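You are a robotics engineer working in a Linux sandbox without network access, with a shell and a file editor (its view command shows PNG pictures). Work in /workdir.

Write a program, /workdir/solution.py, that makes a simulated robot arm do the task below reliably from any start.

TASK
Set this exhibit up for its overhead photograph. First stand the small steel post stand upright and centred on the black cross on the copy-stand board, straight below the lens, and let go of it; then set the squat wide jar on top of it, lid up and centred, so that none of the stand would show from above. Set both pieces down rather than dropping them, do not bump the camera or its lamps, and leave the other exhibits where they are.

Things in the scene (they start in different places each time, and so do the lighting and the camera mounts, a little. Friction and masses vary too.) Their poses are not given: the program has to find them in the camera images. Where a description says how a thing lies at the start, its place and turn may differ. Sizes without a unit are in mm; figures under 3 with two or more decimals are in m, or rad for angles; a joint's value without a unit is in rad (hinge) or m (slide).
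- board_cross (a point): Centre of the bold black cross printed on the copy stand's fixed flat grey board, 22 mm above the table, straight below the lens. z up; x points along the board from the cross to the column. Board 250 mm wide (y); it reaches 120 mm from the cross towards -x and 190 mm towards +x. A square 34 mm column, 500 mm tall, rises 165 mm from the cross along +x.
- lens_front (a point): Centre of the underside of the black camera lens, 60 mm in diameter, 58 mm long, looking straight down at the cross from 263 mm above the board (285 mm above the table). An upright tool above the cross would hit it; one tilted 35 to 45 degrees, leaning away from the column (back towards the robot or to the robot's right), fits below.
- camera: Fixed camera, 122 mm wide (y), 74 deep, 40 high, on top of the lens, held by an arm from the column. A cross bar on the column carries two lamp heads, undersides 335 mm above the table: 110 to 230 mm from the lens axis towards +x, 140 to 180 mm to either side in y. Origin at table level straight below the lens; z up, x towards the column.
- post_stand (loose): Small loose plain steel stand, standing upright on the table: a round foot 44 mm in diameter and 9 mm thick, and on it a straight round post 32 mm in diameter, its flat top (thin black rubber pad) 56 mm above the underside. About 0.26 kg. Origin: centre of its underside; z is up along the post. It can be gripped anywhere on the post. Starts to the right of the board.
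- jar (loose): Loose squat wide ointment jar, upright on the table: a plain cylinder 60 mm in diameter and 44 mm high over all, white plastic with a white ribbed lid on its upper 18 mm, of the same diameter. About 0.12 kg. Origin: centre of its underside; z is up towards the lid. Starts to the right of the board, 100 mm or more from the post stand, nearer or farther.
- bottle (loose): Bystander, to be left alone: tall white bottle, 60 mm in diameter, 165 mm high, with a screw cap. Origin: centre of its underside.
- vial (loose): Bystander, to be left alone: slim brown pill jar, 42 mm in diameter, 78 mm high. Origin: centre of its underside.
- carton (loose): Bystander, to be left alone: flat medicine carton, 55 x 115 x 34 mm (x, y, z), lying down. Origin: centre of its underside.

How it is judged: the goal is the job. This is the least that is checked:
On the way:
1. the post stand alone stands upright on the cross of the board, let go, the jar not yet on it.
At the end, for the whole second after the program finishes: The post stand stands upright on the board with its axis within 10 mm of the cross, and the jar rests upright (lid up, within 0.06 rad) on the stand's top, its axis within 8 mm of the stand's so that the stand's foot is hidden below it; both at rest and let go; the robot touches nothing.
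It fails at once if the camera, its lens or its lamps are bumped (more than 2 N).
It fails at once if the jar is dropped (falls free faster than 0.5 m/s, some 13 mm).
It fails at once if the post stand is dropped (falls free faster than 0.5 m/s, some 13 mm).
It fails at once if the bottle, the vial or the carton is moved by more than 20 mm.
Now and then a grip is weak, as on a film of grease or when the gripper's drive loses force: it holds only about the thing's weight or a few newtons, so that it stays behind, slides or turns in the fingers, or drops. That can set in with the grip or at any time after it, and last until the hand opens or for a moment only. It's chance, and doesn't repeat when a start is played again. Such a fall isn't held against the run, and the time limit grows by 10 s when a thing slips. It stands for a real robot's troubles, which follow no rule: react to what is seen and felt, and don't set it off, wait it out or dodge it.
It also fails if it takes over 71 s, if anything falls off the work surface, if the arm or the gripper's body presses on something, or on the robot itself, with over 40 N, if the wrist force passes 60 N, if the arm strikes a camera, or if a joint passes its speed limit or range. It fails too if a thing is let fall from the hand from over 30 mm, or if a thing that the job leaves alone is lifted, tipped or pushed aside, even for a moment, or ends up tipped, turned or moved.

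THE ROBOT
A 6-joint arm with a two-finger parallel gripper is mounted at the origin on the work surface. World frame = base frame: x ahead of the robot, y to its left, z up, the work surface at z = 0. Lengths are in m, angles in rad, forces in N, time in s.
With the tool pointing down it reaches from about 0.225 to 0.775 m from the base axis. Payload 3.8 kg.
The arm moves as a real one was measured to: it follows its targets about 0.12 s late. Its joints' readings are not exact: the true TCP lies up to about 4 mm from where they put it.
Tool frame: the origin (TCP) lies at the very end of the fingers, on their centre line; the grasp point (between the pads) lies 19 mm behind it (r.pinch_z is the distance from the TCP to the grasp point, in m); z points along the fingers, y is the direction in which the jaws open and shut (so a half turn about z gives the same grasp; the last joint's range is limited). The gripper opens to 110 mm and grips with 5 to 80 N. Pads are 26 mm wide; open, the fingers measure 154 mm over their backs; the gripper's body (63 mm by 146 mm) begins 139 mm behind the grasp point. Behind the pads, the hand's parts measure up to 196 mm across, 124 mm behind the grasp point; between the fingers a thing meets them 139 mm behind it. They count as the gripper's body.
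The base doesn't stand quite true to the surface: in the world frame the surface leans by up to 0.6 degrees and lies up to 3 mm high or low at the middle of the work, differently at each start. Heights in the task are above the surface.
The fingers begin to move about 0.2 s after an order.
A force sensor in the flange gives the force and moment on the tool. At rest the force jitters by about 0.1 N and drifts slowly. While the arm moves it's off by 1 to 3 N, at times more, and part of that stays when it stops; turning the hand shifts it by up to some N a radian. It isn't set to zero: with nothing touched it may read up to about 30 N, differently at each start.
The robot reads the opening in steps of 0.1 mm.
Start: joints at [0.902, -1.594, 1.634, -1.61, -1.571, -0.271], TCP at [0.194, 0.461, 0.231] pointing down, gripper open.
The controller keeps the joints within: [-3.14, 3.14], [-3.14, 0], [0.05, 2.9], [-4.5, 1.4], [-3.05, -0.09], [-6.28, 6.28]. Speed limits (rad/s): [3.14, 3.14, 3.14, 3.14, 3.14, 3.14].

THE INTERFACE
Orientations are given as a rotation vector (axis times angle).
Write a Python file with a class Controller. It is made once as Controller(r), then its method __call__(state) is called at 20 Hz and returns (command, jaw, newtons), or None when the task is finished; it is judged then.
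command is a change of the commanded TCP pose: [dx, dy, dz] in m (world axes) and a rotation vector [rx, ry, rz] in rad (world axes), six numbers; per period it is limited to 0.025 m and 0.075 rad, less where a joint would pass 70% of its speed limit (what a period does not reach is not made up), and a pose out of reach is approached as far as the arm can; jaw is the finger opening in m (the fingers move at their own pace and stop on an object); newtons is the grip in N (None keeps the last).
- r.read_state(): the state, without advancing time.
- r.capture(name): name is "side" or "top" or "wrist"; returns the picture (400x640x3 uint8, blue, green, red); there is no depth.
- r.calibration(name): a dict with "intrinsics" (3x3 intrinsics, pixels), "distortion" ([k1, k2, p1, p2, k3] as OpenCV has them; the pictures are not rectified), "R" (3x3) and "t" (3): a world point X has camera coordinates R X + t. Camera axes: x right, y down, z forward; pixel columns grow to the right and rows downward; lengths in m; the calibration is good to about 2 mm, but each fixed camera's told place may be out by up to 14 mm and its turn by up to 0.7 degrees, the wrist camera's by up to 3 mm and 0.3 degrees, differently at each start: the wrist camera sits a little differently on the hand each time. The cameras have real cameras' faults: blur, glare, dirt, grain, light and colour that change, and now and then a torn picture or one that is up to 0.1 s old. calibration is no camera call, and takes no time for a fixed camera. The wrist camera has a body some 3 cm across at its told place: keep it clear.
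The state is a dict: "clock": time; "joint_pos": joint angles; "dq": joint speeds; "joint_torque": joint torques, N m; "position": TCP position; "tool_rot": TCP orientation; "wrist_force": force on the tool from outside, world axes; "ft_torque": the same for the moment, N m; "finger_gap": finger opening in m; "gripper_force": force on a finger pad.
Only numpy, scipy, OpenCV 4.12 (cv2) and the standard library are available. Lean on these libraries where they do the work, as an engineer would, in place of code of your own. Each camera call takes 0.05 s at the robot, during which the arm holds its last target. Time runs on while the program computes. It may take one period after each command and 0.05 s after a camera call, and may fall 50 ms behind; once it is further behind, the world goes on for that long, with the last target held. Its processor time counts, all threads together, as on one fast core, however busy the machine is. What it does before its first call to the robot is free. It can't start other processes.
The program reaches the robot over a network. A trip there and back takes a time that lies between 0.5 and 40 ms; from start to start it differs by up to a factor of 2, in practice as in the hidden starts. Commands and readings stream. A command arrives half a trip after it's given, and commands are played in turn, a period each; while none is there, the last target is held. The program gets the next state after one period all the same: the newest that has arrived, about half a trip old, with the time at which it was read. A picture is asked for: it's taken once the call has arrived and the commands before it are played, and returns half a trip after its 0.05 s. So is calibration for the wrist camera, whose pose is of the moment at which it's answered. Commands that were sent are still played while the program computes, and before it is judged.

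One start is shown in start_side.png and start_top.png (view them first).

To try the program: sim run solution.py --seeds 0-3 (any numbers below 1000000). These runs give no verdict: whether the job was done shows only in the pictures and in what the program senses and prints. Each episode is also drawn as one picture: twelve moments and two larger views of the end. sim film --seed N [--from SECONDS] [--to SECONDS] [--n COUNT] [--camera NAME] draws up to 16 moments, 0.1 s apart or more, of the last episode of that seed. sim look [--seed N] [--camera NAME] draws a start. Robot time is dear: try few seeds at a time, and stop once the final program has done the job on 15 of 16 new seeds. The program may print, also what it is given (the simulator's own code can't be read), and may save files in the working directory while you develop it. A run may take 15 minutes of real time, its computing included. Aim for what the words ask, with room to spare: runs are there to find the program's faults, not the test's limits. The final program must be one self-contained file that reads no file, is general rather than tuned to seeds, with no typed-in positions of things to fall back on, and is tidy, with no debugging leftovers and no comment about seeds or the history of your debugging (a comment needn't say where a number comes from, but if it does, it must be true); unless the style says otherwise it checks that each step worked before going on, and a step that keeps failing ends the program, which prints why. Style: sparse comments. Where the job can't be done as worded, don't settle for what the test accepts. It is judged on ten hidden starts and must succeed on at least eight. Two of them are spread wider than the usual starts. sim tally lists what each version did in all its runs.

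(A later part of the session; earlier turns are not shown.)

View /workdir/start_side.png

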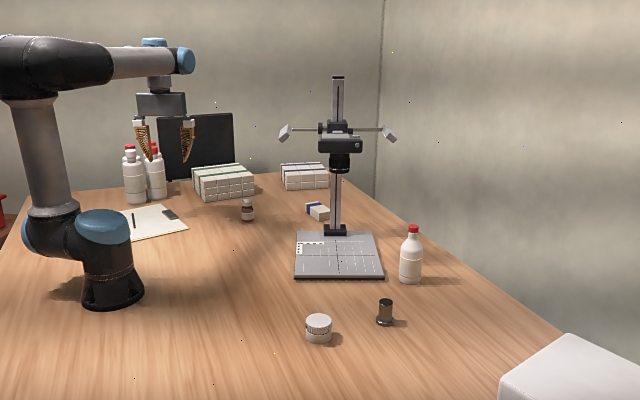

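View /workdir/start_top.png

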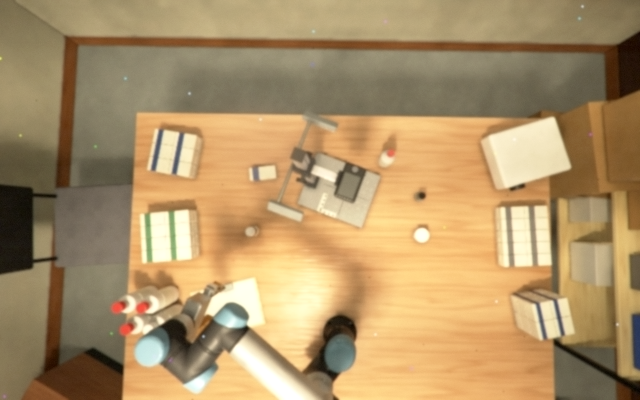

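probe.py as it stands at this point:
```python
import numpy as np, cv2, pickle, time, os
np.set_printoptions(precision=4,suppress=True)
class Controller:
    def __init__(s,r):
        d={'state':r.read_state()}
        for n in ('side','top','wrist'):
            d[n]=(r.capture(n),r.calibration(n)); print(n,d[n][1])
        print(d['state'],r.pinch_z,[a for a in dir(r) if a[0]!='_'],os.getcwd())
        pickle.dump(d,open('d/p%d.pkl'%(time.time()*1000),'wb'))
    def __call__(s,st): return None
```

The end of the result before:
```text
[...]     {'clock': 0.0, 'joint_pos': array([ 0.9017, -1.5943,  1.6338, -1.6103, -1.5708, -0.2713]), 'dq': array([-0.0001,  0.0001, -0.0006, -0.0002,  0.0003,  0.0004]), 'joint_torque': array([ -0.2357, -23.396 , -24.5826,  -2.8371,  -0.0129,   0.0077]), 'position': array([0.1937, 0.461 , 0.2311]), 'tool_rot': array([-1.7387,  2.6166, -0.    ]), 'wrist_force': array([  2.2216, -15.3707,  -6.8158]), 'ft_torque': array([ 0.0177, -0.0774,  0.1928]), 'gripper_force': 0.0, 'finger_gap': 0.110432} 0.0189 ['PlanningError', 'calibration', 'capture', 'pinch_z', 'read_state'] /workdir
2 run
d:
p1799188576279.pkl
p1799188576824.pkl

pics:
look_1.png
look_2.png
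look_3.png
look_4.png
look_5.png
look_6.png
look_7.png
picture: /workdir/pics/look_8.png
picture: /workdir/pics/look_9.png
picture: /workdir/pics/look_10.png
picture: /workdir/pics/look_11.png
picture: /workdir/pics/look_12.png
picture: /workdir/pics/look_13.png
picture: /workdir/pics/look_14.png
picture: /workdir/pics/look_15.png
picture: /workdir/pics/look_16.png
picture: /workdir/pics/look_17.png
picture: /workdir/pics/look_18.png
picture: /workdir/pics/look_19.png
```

```bash
cd /workdir; python3 -c "
import cv2,numpy as np
I=[cv2.resize(cv2.imread(f'pics/look_{i}.png')[80:360,170:530],None,fx=1.4,fy=1.4,interpolation=cv2.INTER_CUBIC) for i in range(8,20)]
cv2.imwrite('m.png',np.vstack([np.hstack(I[i:i+4]) for i in (0,4,8)]))
I=[cv2.imread(f'pics/look_{i}.png') for i in range(1,7)]
cv2.imwrite('m2.png',np.vstack([np.hstack(I[i:i+3]) for i in (0,3)]))
"
```

View /workdir/m.png

View /workdir/m2.png

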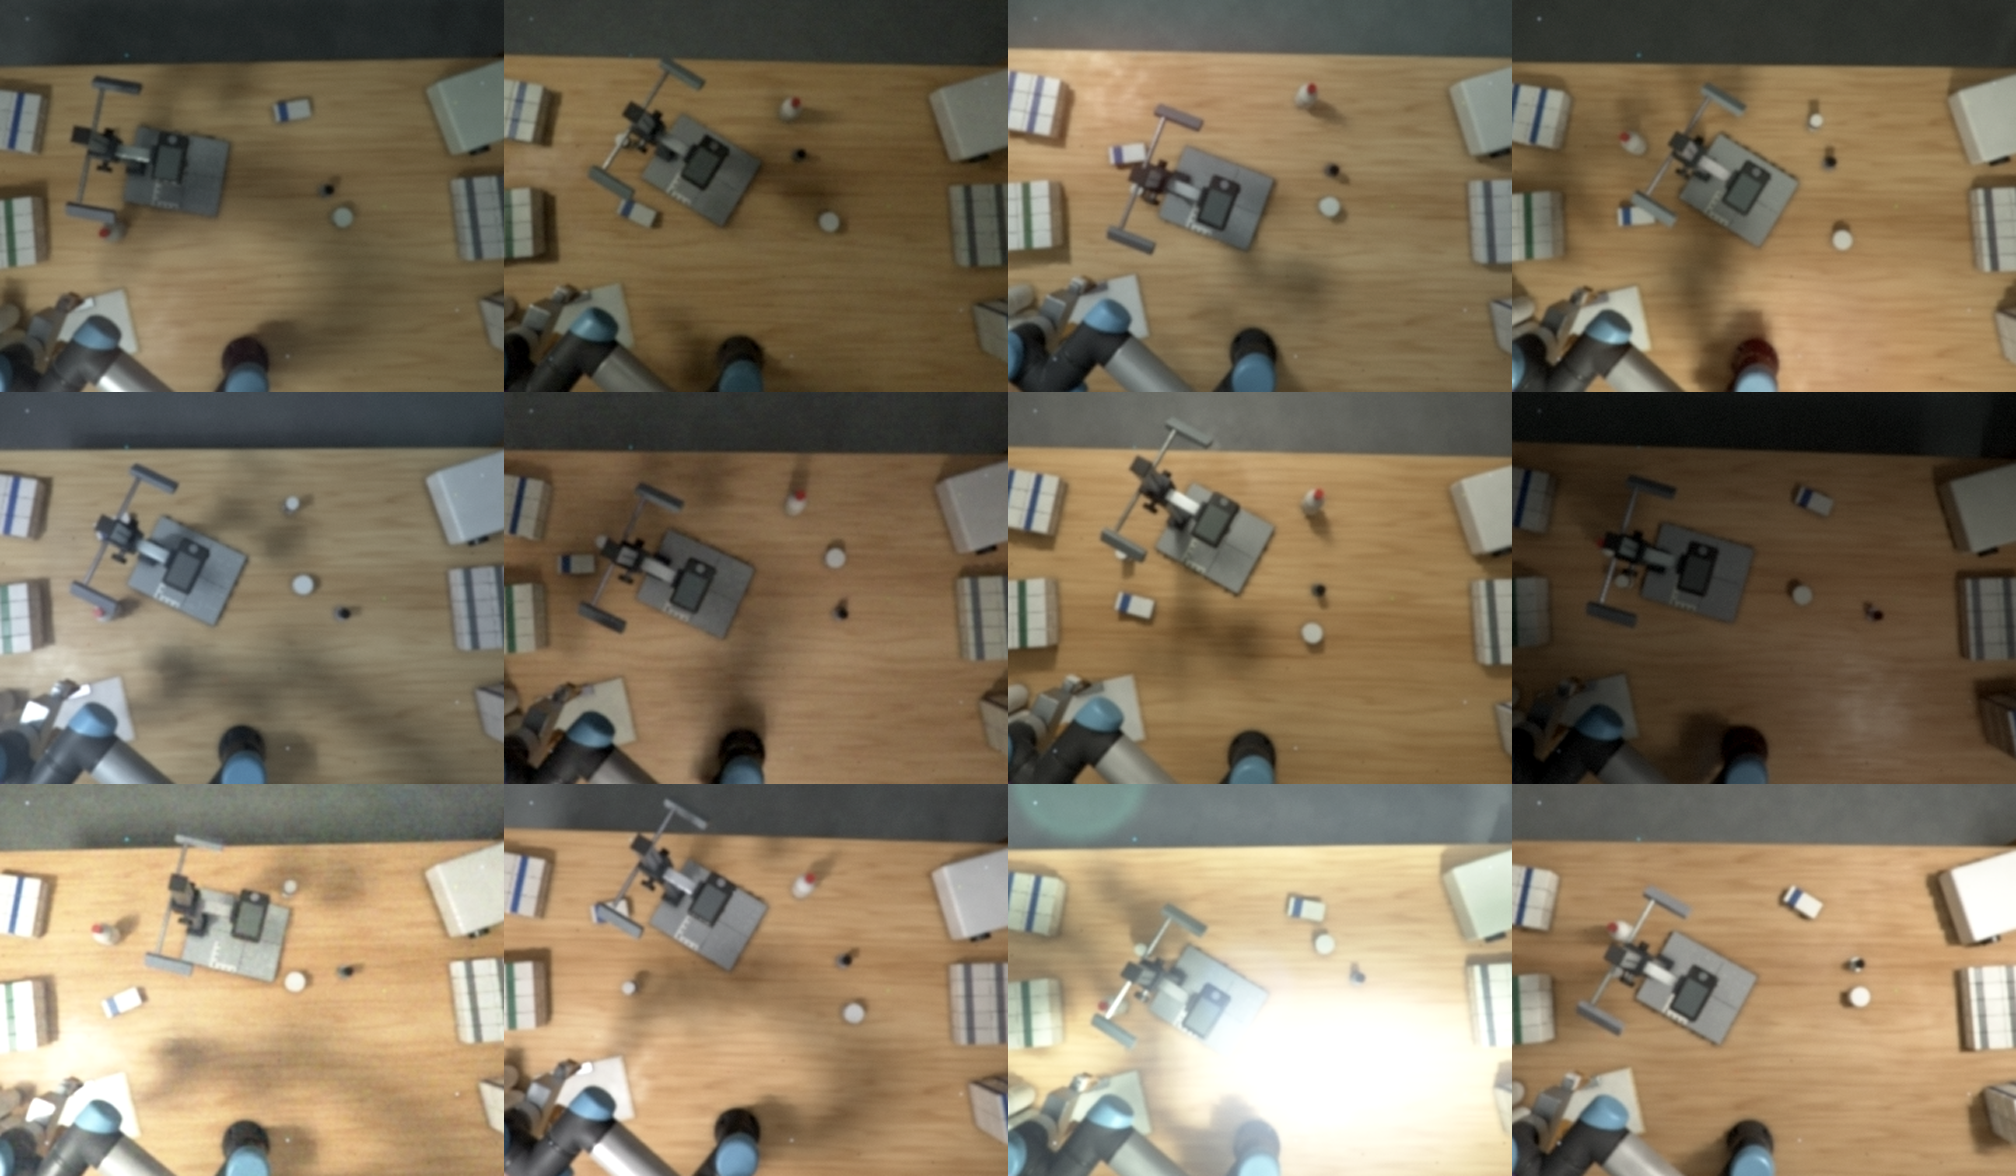

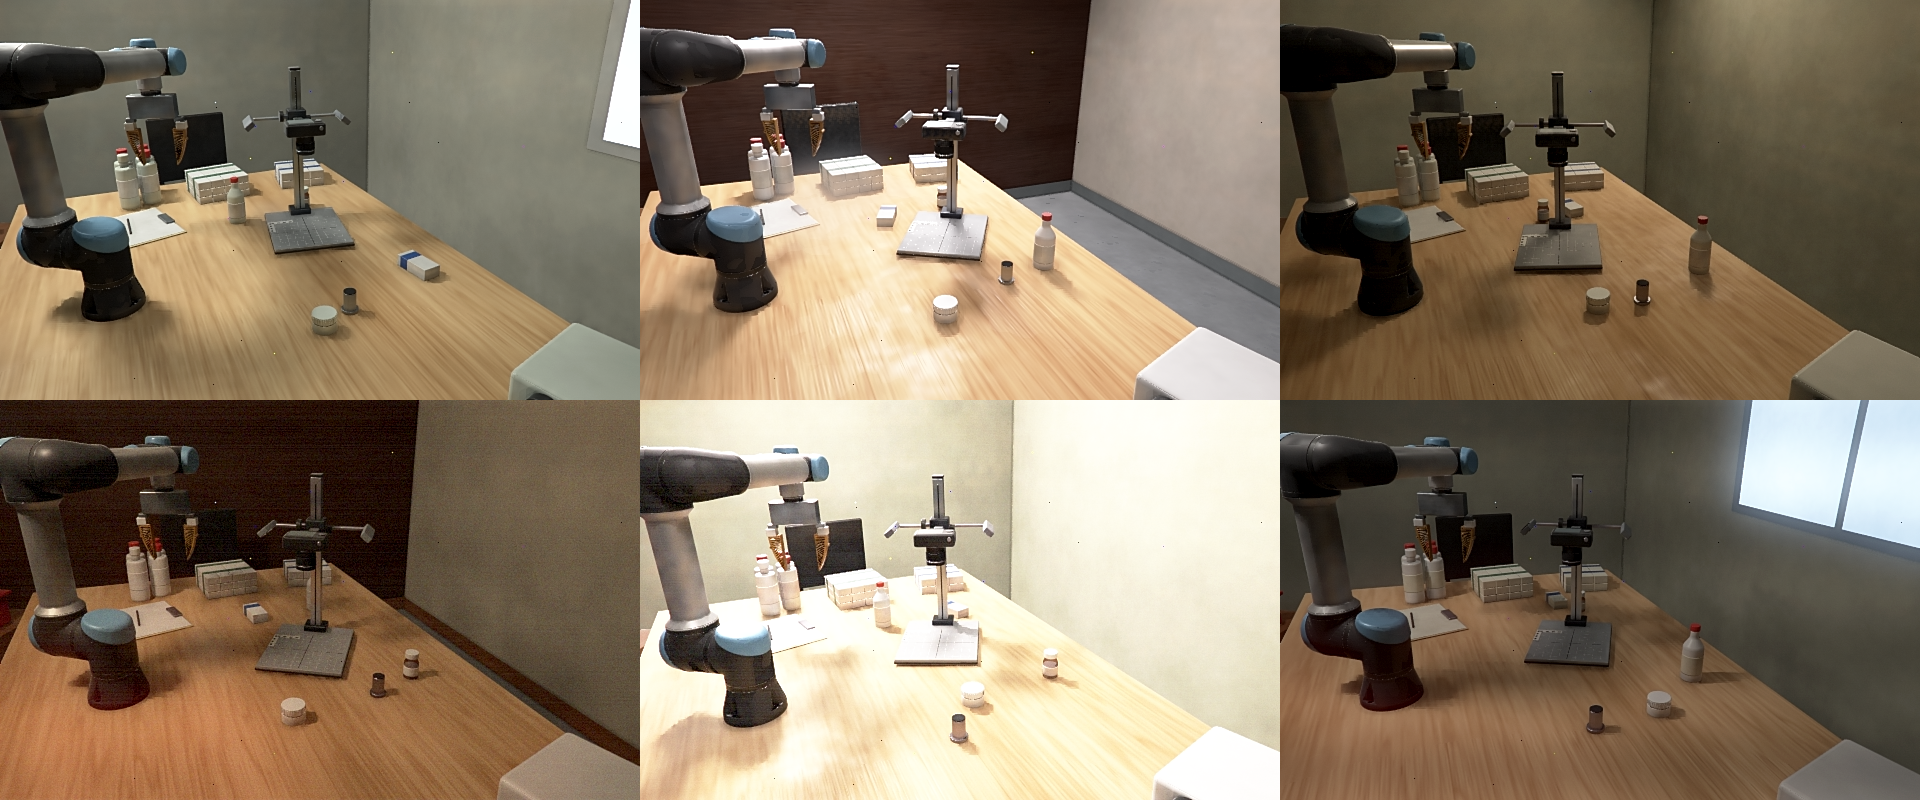

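```bash
cd /workdir; rm d/*; cat > probe.py <<'E'
import numpy as np, cv2, pickle, time, os
from scipy.spatial.transform import Rotation as Rot
np.set_printoptions(precision=4,suppress=True)
def tool(h,t):
    z=np.array([np.sin(t)*np.cos(h),np.sin(t)*np.sin(h),-np.cos(t)]); y=np.array([-np.sin(h),np.cos(h),0])
    return Rot.from_matrix(np.c_[np.cross(y,z),y,z])
class Controller:
    def __init__(s,r):
        s.r=r; s.st=r.read_state(); s.p=s.st['position'].copy(); s.R=Rot.from_rotvec(s.st['tool_rot']); s.g=s.run(); s.d=[]
    def __call__(s,st):
        s.st=st; return next(s.g,None)
    def move(s,p,R,T):
        p0,R0=s.p,s.R; w=(R*R0.inv()).as_rotvec(); n=int(T*20); a0=0
        for i in range(1,n+1):
            a=.5-.5*np.cos(np.pi*i/n); yield np.r_[(p-p0),w]*(a-a0),.11,None; a0=a
        s.p,s.R=np.array(p),R
        for i in range(10):
            yield np.zeros(6),.11,None
            if i%3==0: print(i,round(s.st['clock'],2),(s.st['position']-p)*1000,s.st['wrist_force'])
        print(s.st['joint_pos'])
    def cap(s,n):
        s.d.append((n,[s.r.capture(n) for i in range(3)],s.r.calibration(n),s.st))
    def run(s):
        s.cap('top');s.cap('side');s.cap('wrist')
        yield from s.move(np.array([.18,.28,.40]),tool(1.0,0),1.2)
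        yield from s.move(np.array([.32,-.05,.40]),tool(.6,.4),1.5); s.cap('wrist')
        yield from s.move(np.array([.43,-.33,.28]),tool(.8,.25),1.5); s.cap('wrist')
        yield from s.move(np.array([.46,-.14,.22]),tool(1.15,.785),1.5); s.cap('wrist')
        pickle.dump(s.d,open('d/p%d.pkl'%(time.time()*1000),'wb'))
E
sim run probe.py --seeds 0; for s in 4 5 8 9 11; do sim run probe.py --seeds $s | head -2; done; python3 -c "
import cv2,numpy as np,pickle,glob
D=[pickle.load(open(f,'rb')) for f in sorted(glob.glob('d/p*'))]
for k in (0,1): cv2.imwrite(f'm{k}.png',np.vstack([np.hstack([v[1][0] for v in d[3:]]) for d in D[3*k:3*k+3]]))
"
```

View /workdir/m0.png

View /workdir/m1.png

```text
seed 0: ran (10.36 s)
  peaks (forces smoothed over 0.04 s; joint_speed as a share of its limit): {'wrist_N': 1.24, 'joint_speed': 0.7}
  printed:
    0 1.9 [ 0.4359  3.1685 -2.6781] [ 10.2389  14.9754 -26.3029]
    3 2.05 [ 0.0788  0.2608 -0.1576] [ 10.2009  16.0019 -27.597 ]
    6 2.2 [ 0.0105  0.0191 -0.008 ] [  9.7236  16.4446 -27.7853]
    9 2.35 [-0.0036  0.001   0.0039] [  9.8983  16.229  -27.3606]
    [ 0.5852 -1.9172  1.4443 -1.0979 -1.5708 -0.4148]
    0 3.9 [-3.3728  8.0689 -0.1576] [ 12.8832  12.1036 -23.7171]
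    3 4.05 [-1.9855  4.7346 -0.0889] [ 12.135   14.0611 -23.2524]
    6 4.2 [-1.8639  4.5407 -0.0278] [ 12.1544  14.4452 -22.8334]
    9 4.35 [-1.8523  4.5332 -0.0172] [ 12.2879  14.1336 -22.7568]
    [-1.1052 -2.153   1.6091 -0.9694 -1.1804 -1.7223]
    0 6.13 [-3.1083  7.6369  1.0707] [ 11.2256  13.7143 -25.1392]
    3 6.28 [-1.9645  4.7847 -0.046 ] [ 11.2139  14.6436 -25.0703]
    6 6.43 [-1.8487  4.5585 -0.034 ] [ 11.6176  14.8064 -24.4343]
    9 6.58 [-1.8487  4.5381 -0.025 ] [ 11.9393  14.9858 -24.2978]
    [-1.0573 -1.5068  1.4271 -1.4191 -1.337  -1.8713]
    0 8.37 [-2.2215  2.4103  0.5769] [  7.5308  13.381  -20.3681]
    3 8.52 [-1.8963  4.3658 -0.0005] [  7.2986  13.8666 -19.9791]
    6 8.67 [-1.8531  4.5222 -0.0211] [  7.3135  13.593  -19.8451]
    9 8.82 [-1.8526  4.5348 -0.0202] [  7.0721  13.9926 -20.0334]
    [-1.0451 -1.5321  1.7241 -1.2376 -0.9651 -2.3687]
seed 0 drawn, picture: /workdir/pics/film_3_0.png
1 run
seed 4: ran (10.33 s)
  peaks (forces smoothed over 0.04 s; joint_speed as a share of its limit): {'wrist_N': 1.25, 'joint_speed': 0.7}
seed 5: ran (10.24 s)
  peaks (forces smoothed over 0.04 s; joint_speed as a share of its limit): {'wrist_N': 1.24, 'joint_speed': 0.7}
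seed 8: ran (10.26 s)
  peaks (forces smoothed over 0.04 s; joint_speed as a share of its limit): {'wrist_N': 1.25, 'joint_speed': 0.7}
seed 9: ran (10.25 s)
  peaks (forces smoothed over 0.04 s; joint_speed as a share of its limit): {'wrist_N': 1.24, 'joint_speed': 0.7}
seed 11: ran (10.35 s)
  peaks (forces smoothed over 0.04 s; joint_speed as a share of its limit): {'wrist_N': 1.27, 'joint_speed': 0.7}
```

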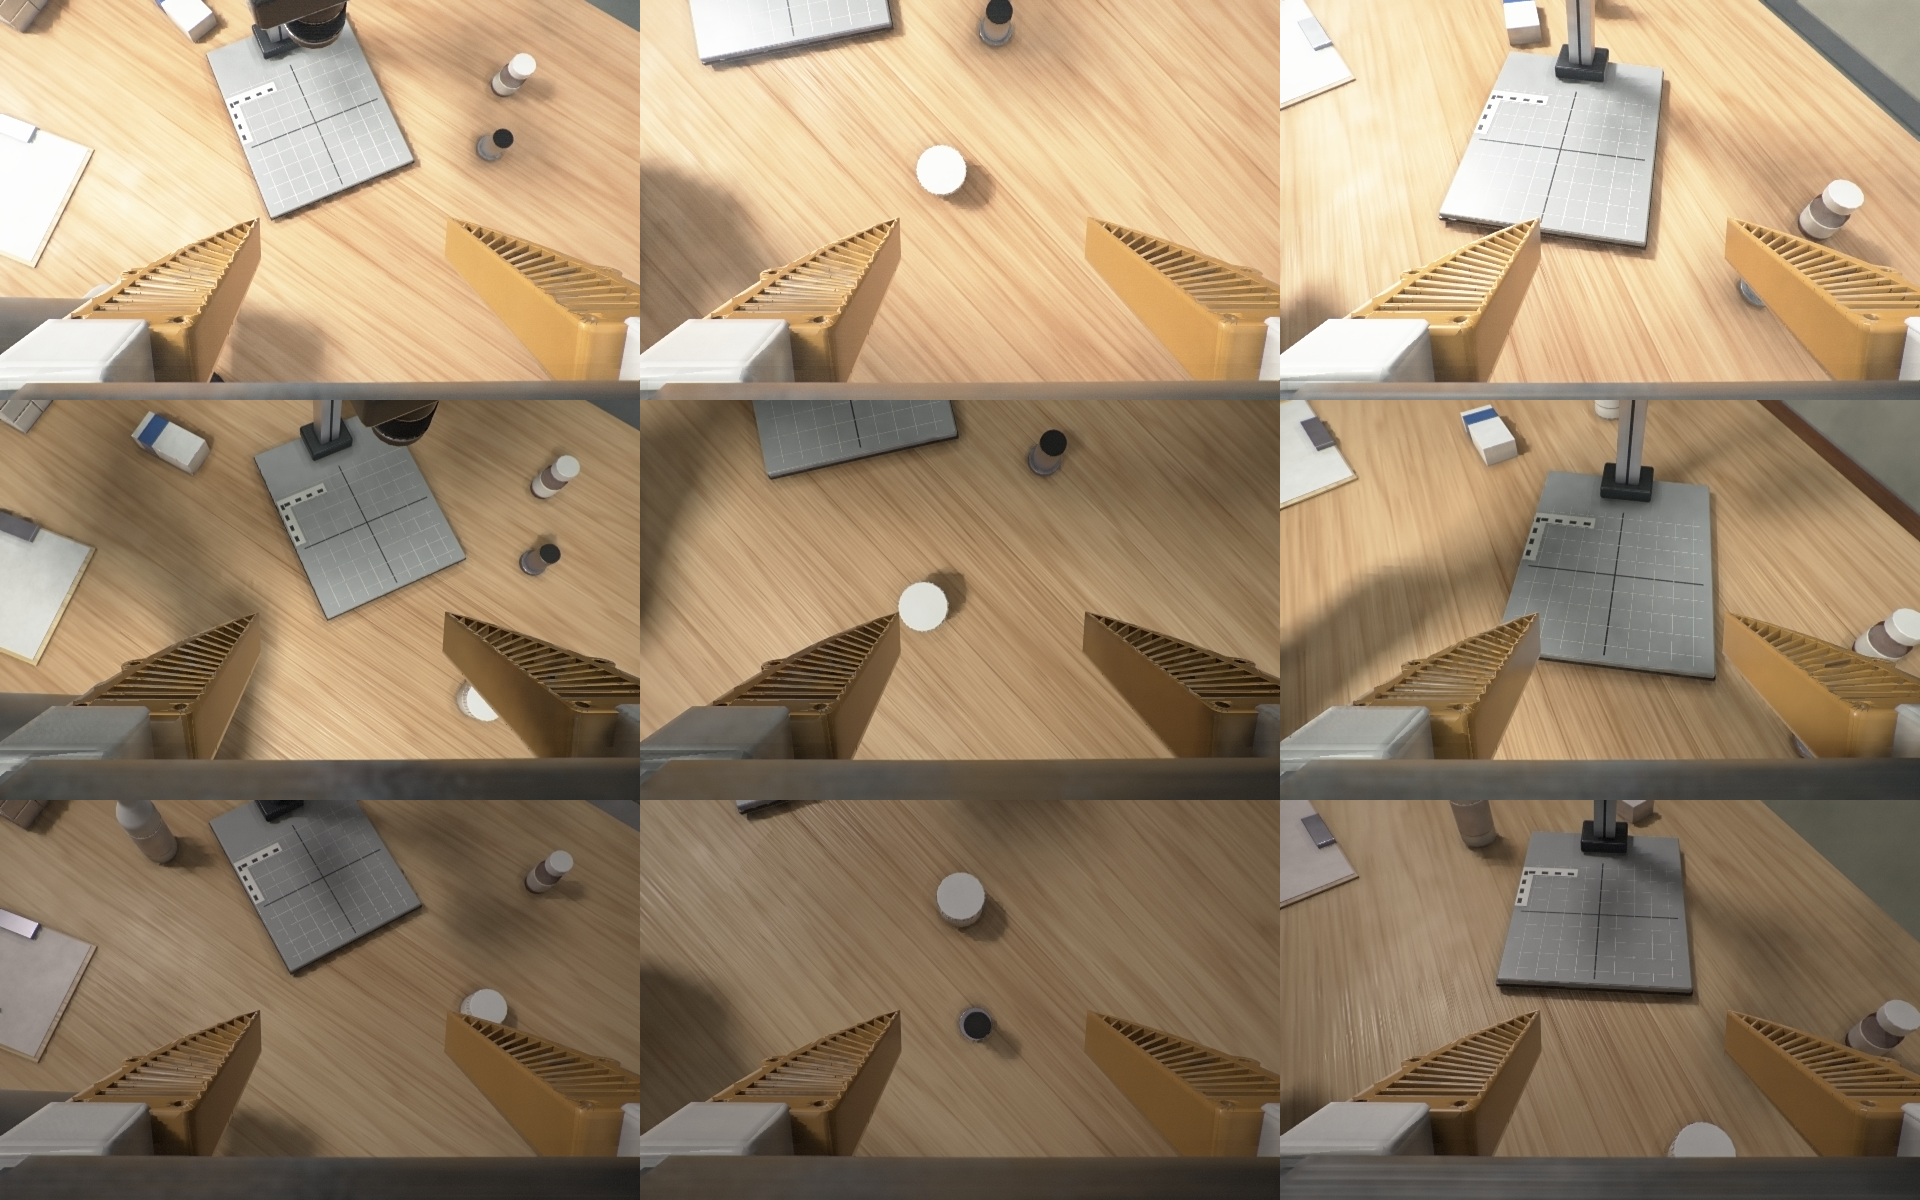

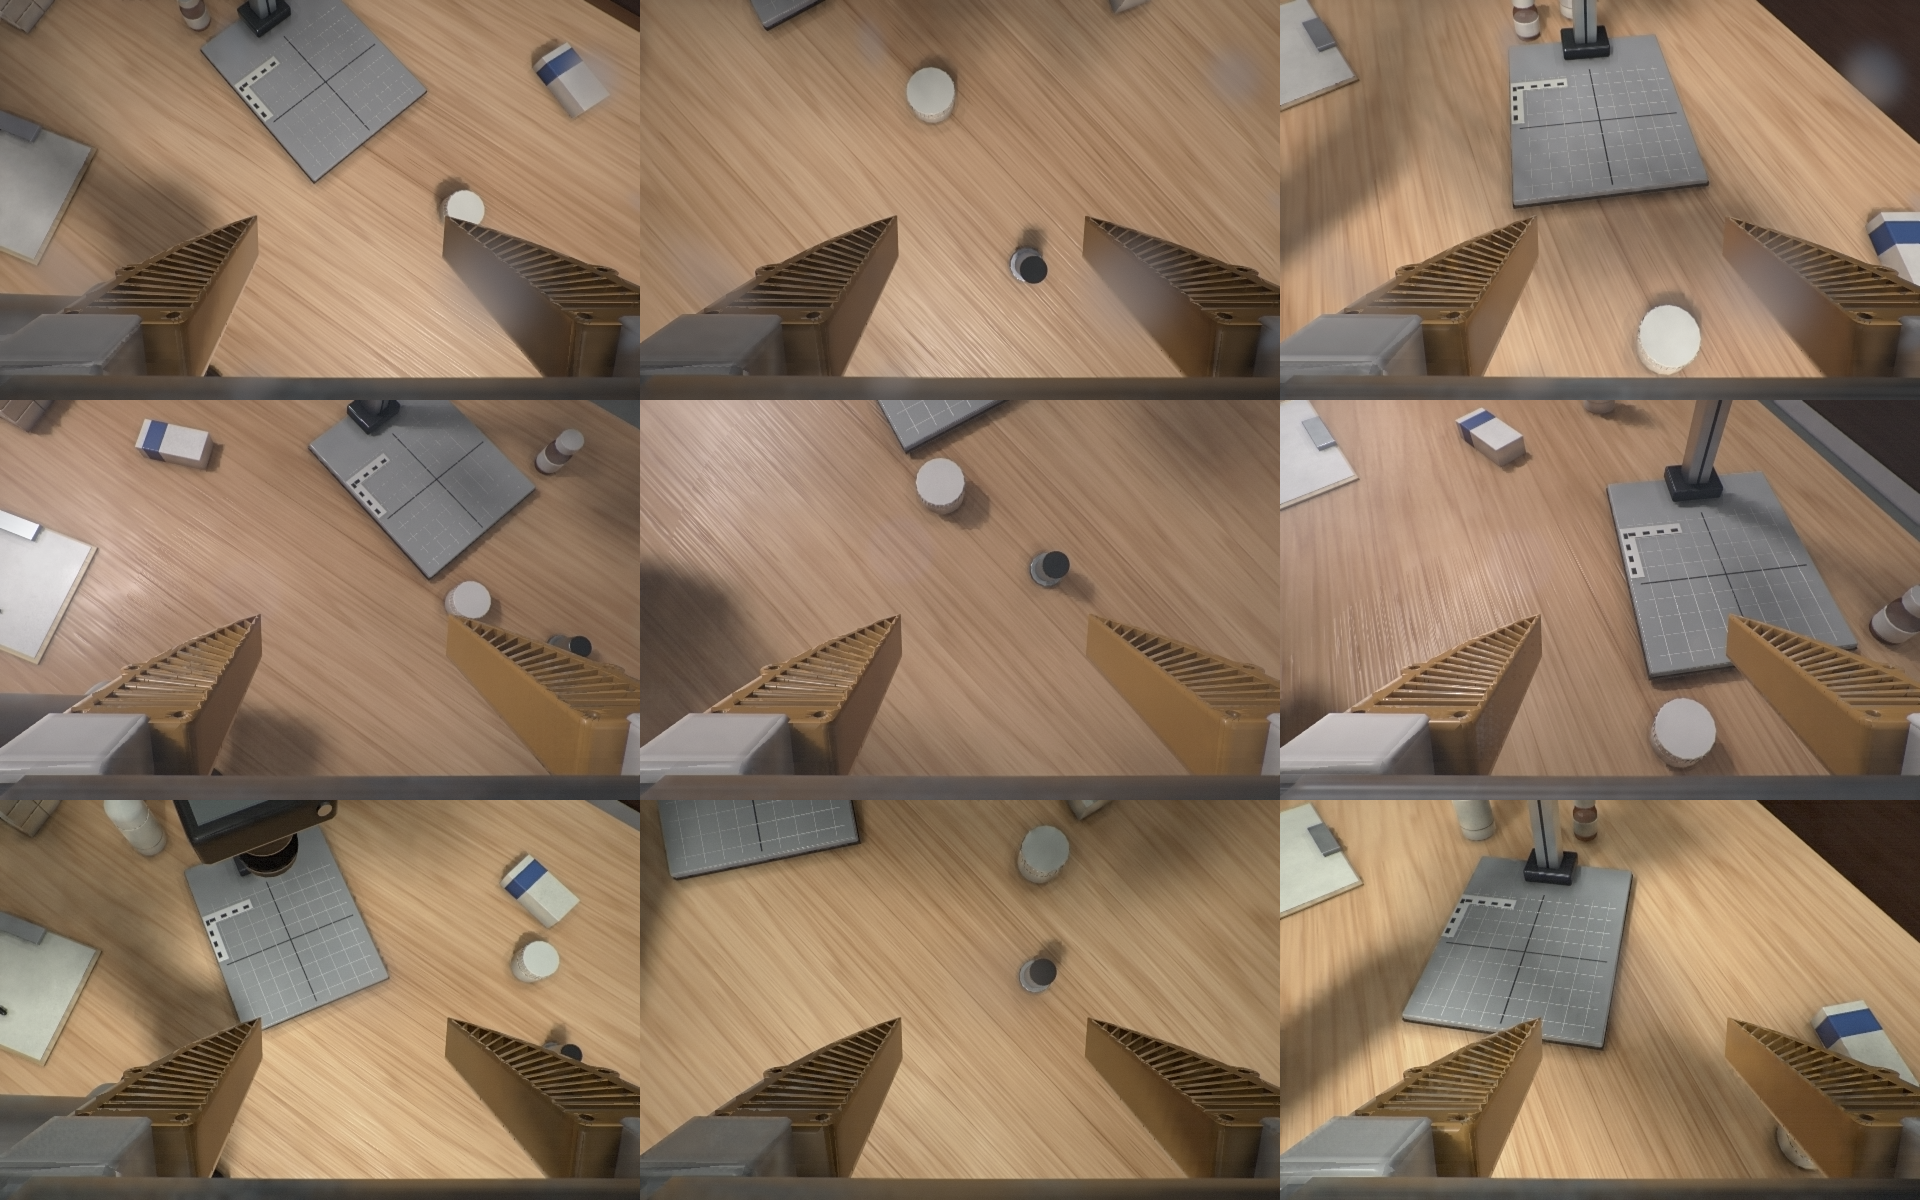

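```bash
cd /workdir; cat > vis.py <<'E'
"""Stand the steel post on the copy stand's cross, then set the jar on top of it."""
from dataclasses import dataclass
from itertools import product

import cv2
import numpy as np
from scipy.optimize import least_squares
from scipy.spatial.transform import Rotation

cv2.setNumThreads(1)

UP = np.array([0.0, 0.0, 1.0])
BOARD_HEIGHT = 0.022
BOARD_NEAR, BOARD_FAR, BOARD_SIDE = -0.120, 0.190, 0.125
SEARCH_CENTRE, SEARCH_SIZE = np.array([0.5, -0.1, 0.0]), 0.96  # the workspace ahead of the arm
MAP_STEP = 0.002


@dataclass(eq=False)
class Piece:
    name: str
    radius: float  # of the top face
    foot: float
    height: float
    grasp_height: float
    grip: float
    channel: int  # colour channel in which the top face stands out
    polarity: int  # +1: darker than its surroundings
    top: np.ndarray = None  # centre of the top face, as last seen

    @property
    def base(self):
        return self.top - self.height * UP


class Failure(Exception):
    pass


def along(heading):
    return np.stack([np.cos(heading), np.sin(heading), np.zeros_like(heading)], -1)


def turn(heading):
    return Rotation.from_rotvec(heading * UP).as_matrix()


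def board_distance(board, points):
    """Signed distance in plan from the outline of a board (x, y, z, yaw); negative inside."""
    local = (points - board[:3]) @ turn(board[3])
    dx = np.maximum(BOARD_NEAR - local[..., 0], local[..., 0] - BOARD_FAR)
    dy = np.abs(local[..., 1]) - BOARD_SIDE
    return np.hypot(np.maximum(dx, 0), np.maximum(dy, 0)) + np.minimum(np.maximum(dx, dy), 0)


# ---------------------------------------------------------------- vision

def sample(image, pixels):
    pixels = pixels.astype(np.float32)
    values = cv2.remap(image, pixels.reshape(len(pixels), -1, 2), None, cv2.INTER_LINEAR)
    return values.reshape(pixels.shape[:-1])


class View:
    """A rectified wrist picture with its pose and a mask of what the hand leaves visible."""

    def __init__(self, image, calibration, tcp, tool, gap):
        self.K, self.R, self.t = (np.asarray(calibration[k]) for k in ("intrinsics", "R", "t"))
        self.eye = -self.R.T @ self.t
        image = cv2.undistort(image, self.K, np.asarray(calibration["distortion"]))
        smooth = cv2.GaussianBlur(image.astype(np.float32), (0, 0), 0.7) + 10
        self.channels = cv2.split(smooth)
        self.warmth = cv2.GaussianBlur(np.log(smooth[..., 2] / smooth[..., 0]), (0, 0), 0.7)
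        self.mask = np.zeros(image.shape[:2], np.float32)
        self.mask[4:-48, 4:-4] = 1
        for side in (-1, 1):
            finger = [(x * half, side * (gap / 2 + y), z)
                      for z, half, back in ((0.002, 0.014, 0.005), (-0.12, 0.02, 0.04))
                      for x in (-1, 1) for y in (-0.002, back)]
            outline = self.project(tcp + tool.apply(finger)).astype(np.int32)
            cv2.fillConvexPoly(self.mask, cv2.convexHull(outline), 0)

    def project(self, points):
        rays = (points @ self.R.T + self.t) @ self.K.T
        return rays[..., :2] / np.maximum(rays[..., 2:], 1e-3)

    def plan(self, image, frame):
        """Resample an image onto a horizontal map made by map_frame."""
        homography = self.K @ (self.R @ frame + np.outer(self.t, UP))
        size = round(SEARCH_SIZE / MAP_STEP)
        return cv2.warpPerspective(image, homography, (size, size),
                                   flags=cv2.INTER_LINEAR | cv2.WARP_INVERSE_MAP)


def map_frame(height, yaw=0.0):
    """Matrix from map pixels (column, row, 1) to world points."""
    x, y = turn(yaw).T[:2]
    corner = SEARCH_CENTRE + height * UP - (x + y) * SEARCH_SIZE / 2
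    return np.column_stack([x * MAP_STEP, y * MAP_STEP, corner])


def snap(view, image, points, tangents, span, line=False):
    """Find the rising edge (or dark line) across each of a contour's points."""
    pixels = view.project(points)
    step = view.project(points + 1e-4 * tangents) - pixels
    normals = step[:, ::-1] * (-1, 1) / (np.linalg.norm(step, axis=1, keepdims=True) + 1e-12)
    offsets = np.arange(-span - 2, span + 2.1, 0.25)
    probes = pixels[:, None] + offsets[:, None] * normals[:, None]
    profile = sample(image, probes)
    if line:
        response = np.minimum(profile[:, :-16], profile[:, 16:]) - profile[:, 8:-8]
    else:
        response = profile[:, 12:-4] - profile[:, 4:-12]
    offsets = offsets[8:-8]
    best = np.argmax(response * (1 - 0.4 * (offsets / span) ** 2), axis=1)
    visible = sample(view.mask, probes).min(axis=1) > 0.99
    return pixels + offsets[best, None] * normals, normals, visible, response.max(axis=1)


def fit(views, model, match, guess, sigma, spans):
    """Fit a contour to the views; returns its parameters and the share of it that was confirmed."""
    def misfit(x):
        points = model(x)
        return np.concatenate([((view.project(points) - found) * normals).sum(axis=1)[good]
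                               for view, (found, normals, _, good) in zip(views, matches)])

    x = guess
    for span in spans:
        matches = [match(view, x, span) for view in views]
        x = least_squares(lambda x: np.r_[misfit(x), (x - guess) / sigma], x, loss="cauchy",
                          f_scale=max(0.7, span / 6), x_scale=1e-3, max_nfev=15).x
    visible = sum(m[2].sum() for m in matches)
    return x, (np.abs(misfit(x)) < 1.5).sum() / max(visible, 24)


def fit_top(views, piece, guess, height_sigma, spans=(6, 4, 4)):
    angles = np.linspace(0, 2 * np.pi, 72, endpoint=False)
    rim, tangents = piece.radius * along(angles), along(angles + np.pi / 2)

    def match(view, x, span):
        image = piece.polarity * view.channels[piece.channel]
        found, normals, visible, strength = snap(view, image, x + rim, tangents, span)
        return found, normals, visible, visible & (strength > 2.5)

    return fit(views, lambda x: x + rim, match, guess, np.array([0.02, 0.02, height_sigma]), spans)


def board_contour():
    """Points and tangents in the board's frame: the cross, then the outline anticlockwise."""
    corners = [(BOARD_NEAR, -BOARD_SIDE, 0), (BOARD_FAR, -BOARD_SIDE, 0),
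               (BOARD_FAR, BOARD_SIDE, 0), (BOARD_NEAR, BOARD_SIDE, 0)]
    segments = [(0.005 * arm, 0.1 * arm) for arm in along(np.arange(4) * np.pi / 2)]
    segments += zip(np.array(corners), np.roll(corners, -1, axis=0))
    points = np.vstack([np.linspace(a, b, 26)[1:-1] for a, b in segments])
    tangents = np.repeat([(b - a) / np.linalg.norm(b - a) for a, b in segments], 24, axis=0)
    return points, tangents, np.arange(len(points)) < len(points) // 2


def fit_board(views, guess, spans=(8, 4, 4)):
    points, tangents, on_cross = board_contour()

    def model(x):
        return x[:3] + points @ turn(x[3]).T

    def match(view, x, span):
        world, directions = model(x), tangents @ turn(x[3]).T
        lines, normals, visible, depth = snap(view, view.channels[1], world, directions, span, True)
        edges, _, _, contrast = snap(view, view.warmth, world, directions, span)
        silhouette = (np.cross(directions, UP) * (view.eye - world)).sum(axis=1) < 0
        visible &= on_cross | silhouette
        good = visible & np.where(on_cross, depth > 4, contrast > 0.03)
        return np.where(on_cross[:, None], lines, edges), normals, visible, good

    return fit(views, model, match, guess, np.array([0.02, 0.02, 0.003, 0.1]), spans)


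def find_board(view):
    """Search a view for dark crosses; returns the best board fit around one, and its support."""
    grey = np.log(view.channels[1])
    inner = cv2.erode(view.mask, np.ones((7, 7), np.uint8))
    arm = round(0.045 / MAP_STEP)
    crosses = []
    for yaw in np.radians(np.arange(0, 90, 2.0)):
        frame = map_frame(BOARD_HEIGHT, yaw)
        image, valid = view.plan(grey, frame), view.plan(inner, frame)
        score = np.inf
        for axis, window in ((0, (2 * arm + 1, 1)), (1, (1, 2 * arm + 1))):
            depth = np.minimum(np.roll(image, 2, axis), np.roll(image, -2, axis)) - image
            line = cv2.dilate(cv2.blur(np.clip(depth, -0.05, 0.15) * valid, window), None)
            score = np.minimum(score, np.minimum(np.roll(line, arm, 1 - axis),
                                                 np.roll(line, -arm, 1 - axis)))
        _, peak, _, pixel = cv2.minMaxLoc(cv2.blur(score, (3, 3)))
        crosses.append((peak, yaw, frame @ (*pixel, 1)))
    crosses.sort(key=lambda cross: -cross[0])

    points, tangents, on_cross = board_contour()
    outline, outward = points[~on_cross], 0.02 * np.cross(tangents[~on_cross], UP)

    def contrast(board):
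        pixels = view.project(board[:3] + np.stack([outline + outward, outline - outward])
                              @ turn(board[3]).T)
        outside, inside = sample(view.warmth, pixels)
        return (np.clip(outside - inside, -0.2, 0.2) * sample(view.mask, pixels).min(axis=0)).sum()

    boards = [np.r_[centre, (yaw + k * np.pi / 2 + np.pi) % (2 * np.pi) - np.pi]
              for _, yaw, centre in crosses[:8] for k in range(4)]
    boards.sort(key=contrast, reverse=True)
    return max((fit_board([view], board) for board in boards[:3]), key=lambda result: result[1])


def find_top(views, piece, height, allowed):
    """Search for a piece's top face near a height; returns the best fit and its support."""
    frame = map_frame(height)
    radius = piece.radius / MAP_STEP
    reach = int(radius) + 3
    dy, dx = np.mgrid[-reach:reach + 1, -reach:reach + 1].astype(np.float32)
    distance = np.hypot(dx, dy) + 1e-6
    ring = np.exp(-0.5 * ((distance - radius) / 0.6) ** 2)
    ring /= ring.sum()
    votes, seen = 0, 0
    for view in views:
        image = view.plan(piece.polarity * np.log(view.channels[piece.channel]), frame)
        image = cv2.GaussianBlur(image, (0, 0), 0.8)
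        valid = cv2.erode(view.plan(view.mask, frame), np.ones((5, 5), np.uint8))
        gy, gx = np.gradient(image)
        weight = valid / (np.hypot(gx, gy) + 0.03)
        vote = (cv2.filter2D(gx * weight, -1, ring * dx / distance)
                + cv2.filter2D(gy * weight, -1, ring * dy / distance))
        votes += cv2.dilate(vote, None)
        seen += cv2.filter2D(valid, -1, ring)
    score = cv2.blur(votes / (seen + 0.3), (3, 3))
    for _ in range(6):
        _, peak, _, pixel = cv2.minMaxLoc(score)
        if peak < 0.3:
            break
        cv2.circle(score, pixel, reach, 0, -1)
        guess = frame @ (*pixel, 1)
        if allowed(guess):
            top, support = fit_top(views, piece, guess, 0.002)
            dbg("find", piece.name, top, peak, support, "next", score.max())
            if support > 0.6:
                return top, peak
    return None, 0.0


def find_clutter(views, board, pieces):
    """Points on the table that no view shows as bare wood, apart from the board and the pieces."""
    ticks = np.arange(-SEARCH_SIZE / 2, SEARCH_SIZE / 2, 0.008)
    x, y = np.meshgrid(ticks, ticks)
    cells = SEARCH_CENTRE + np.dstack([x, y, np.full_like(x, 0.025)])
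    seen, bare = np.zeros(x.shape, bool), np.zeros(x.shape, bool)
    for view in views:
        pixels = view.project(cells)
        visible, warmth = sample(view.mask, pixels) > 0.99, sample(view.warmth, pixels)
        wood = np.median(warmth[visible & (board_distance(board, cells) > 0.02)])
        on_board = visible & (board_distance(board, cells) < -0.01)
        grey = np.median(warmth[on_board]) if on_board.any() else 0.0
        seen |= visible
        bare |= visible & (warmth > 0.65 * wood + 0.35 * grey)
    taken = seen & ~bare & (board_distance(board, cells) > 0.02)
    for piece in pieces:
        taken &= np.linalg.norm((cells - piece.top)[..., :2], axis=2) > piece.foot + 0.02
    taken = cv2.morphologyEx(taken.astype(np.uint8), cv2.MORPH_OPEN, np.ones((3, 3), np.uint8))
    return cells[taken > cv2.erode(taken, None)]
E
cat > t1.py <<'E'
import vis,pickle,glob,time
from vis import *
vis.dbg=print
np.set_printoptions(precision=4,suppress=True)
rows=[]
for f in sorted(glob.glob('d/p*')):
    d=pickle.load(open(f,'rb'))[3:]
    V=[View(np.median(v[1],0).astype(np.uint8),v[2],v[3]['position'],Rotation.from_rotvec(v[3]['tool_rot']),v[3]['finger_gap']) for v in d]
    t=time.time();b,s=find_board(V[0]);print('BOARD',b,s,time.time()-t, fit_board(V[2:],b),fit_board(V,b))
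    P=[Piece('post',.016,.022,.056,.04,30,2,1),Piece('jar',.030,.030,.044,.03,30,0,-1)]
    for p in P:
        t=time.time();p.top,_=find_top(V[:2],p,p.height,lambda g:board_distance(b,g)>0.01);print(time.time()-t,fit_top(V[1:2],p,p.top,.05))
    C=find_clutter(V[:2],b,P)
    row=[]
    for v in V:
        im=(cv2.merge(v.channels)-10).clip(0,255).astype(np.uint8); im[v.mask==0]//=2
        for pts,c in [(b[:3]+board_contour()[0]@turn(b[3]).T,(0,0,255)),(C,(255,0,0))]+[(p.top+p.radius*along(np.arange(0,6.28,.3)),(0,255,0)) for p in P]:
            for q in v.project(pts): cv2.circle(im,tuple(np.round(q).astype(int).tolist()),1,c,-1)
        row.append(im)
    rows.append(np.hstack(row))
cv2.imwrite('m0.png',np.vstack(rows[:3]));cv2.imwrite('m1.png',np.vstack(rows[3:]))
E
python3 t1.py
```

View /workdir/m1.png

```text
BOARD [0.4814 0.1034 0.0245 1.001 ] 0.9815950920245399 0.2591831684112549 (array([0.4835, 0.1027, 0.0241, 1.003 ]), np.float64(0.9461077844311377)) (array([0.4833, 0.1041, 0.022 , 1.0041]), np.float64(0.9678362573099415))
find post [ 0.6226 -0.1607  0.0484] 0.7388637661933899 0.7815126050420168 next 0.46390718
0.08206748962402344 (array([ 0.6219, -0.1616,  0.0581]), np.float64(1.0))
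find jar [ 0.4412 -0.2493  0.0415] 0.6461555361747742 1.0 next 0.3315344
0.08056926727294922 (array([ 0.4412, -0.2491,  0.0403]), np.float64(1.0))
BOARD [0.5342 0.0352 0.0152 1.027 ] 0.900709219858156 0.26108241081237793 (array([0.5328, 0.0372, 0.0208, 1.0277]), np.float64(0.9627329192546584)) (array([0.5316, 0.0348, 0.0221, 1.0301]), np.float64(0.8679245283018868))
find post [ 0.6438 -0.2328  0.0516] 0.7674810886383057 0.9305555555555556 next 0.5042986
0.08077287673950195 (array([ 0.6406, -0.234 ,  0.0599]), np.float64(1.0))
find jar [ 0.3946 -0.2659  0.0383] 0.6771320104598999 1.0 next 0.41672567
0.08109354972839355 (array([ 0.3943, -0.2654,  0.0333]), np.float64(1.0))
BOARD [0.5605 0.1425 0.0132 1.0986] 1.0 0.2567617893218994 (array([0.5573, 0.1438, 0.0209, 1.1047]), np.float64(0.9523809523809523)) (array([0.5554, 0.1393, 0.0248, 1.1042]), np.float64(0.9575971731448764))
find post [ 0.4263 -0.327   0.0551] 0.684973418712616 1.0 next 0.46972048
0.07702159881591797 (array([ 0.4263, -0.3272,  0.0507]), np.float64(1.0))
find jar [ 0.5227 -0.198   0.0316] 0.6776564121246338 0.7416666666666667 next 0.31907284
0.08375048637390137 (array([ 0.5242, -0.1965,  0.0257]), np.float64(1.0))
BOARD [0.5551 0.134  0.0148 1.3013] 0.9836065573770492 0.26877760887145996 (array([0.5546, 0.1365, 0.0172, 1.3046]), np.float64(0.9583333333333334)) (array([0.5532, 0.1327, 0.0199, 1.3051]), np.float64(0.9623287671232876))
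find post [ 0.4375 -0.4097  0.0562] 0.6822751760482788 1.0 next 0.54266375
0.07915019989013672 (array([ 0.4375, -0.4095,  0.057 ]), np.float64(1.0))
find jar [ 0.4992 -0.1688  0.0361] 0.6562994718551636 0.7280701754385965 next 0.31778464
0.08479595184326172 (array([ 0.5   , -0.1676,  0.0323]), np.float64(1.0))
BOARD [ 0.6683 -0.0198  0.0151  1.2999] 0.9917355371900827 0.2752513885498047 (array([ 0.6695, -0.0151,  0.014 ,  1.2998]), np.float64(0.9541984732824428)) (array([ 0.6643, -0.0199,  0.0216,  1.3019]), np.float64(0.8968253968253969))
find post [ 0.5428 -0.3402  0.0514] 0.6985254287719727 0.8256880733944955 next 0.448697
0.08113694190979004 (array([ 0.5411, -0.3396,  0.0592]), np.float64(1.0))
find jar [ 0.515  -0.1697  0.0402] 0.6904162764549255 0.7886178861788617 next 0.41194513
0.08131790161132812 (array([ 0.5172, -0.1666,  0.0307]), np.float64(1.0))
BOARD [0.4379 0.1231 0.0114 1.0017] 0.8727272727272727 0.27326130867004395 (array([0.4399, 0.1291, 0.0111, 1.0005]), np.float64(0.9583333333333334)) (array([0.4375, 0.1227, 0.0144, 1.002 ]), np.float64(0.7073170731707317))
find post [ 0.5251 -0.3354  0.0555] 0.6424916386604309 1.0 next 0.511994
0.07958769798278809 (array([ 0.5255, -0.3355,  0.0536]), np.float64(1.0))
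find jar [ 0.6352 -0.2302  0.0359] 0.642548680305481 0.7222222222222222 next 0.32067087
0.08403897285461426 (array([ 0.643 , -0.2278,  0.0286]), np.float64(0.8888888888888888))
```

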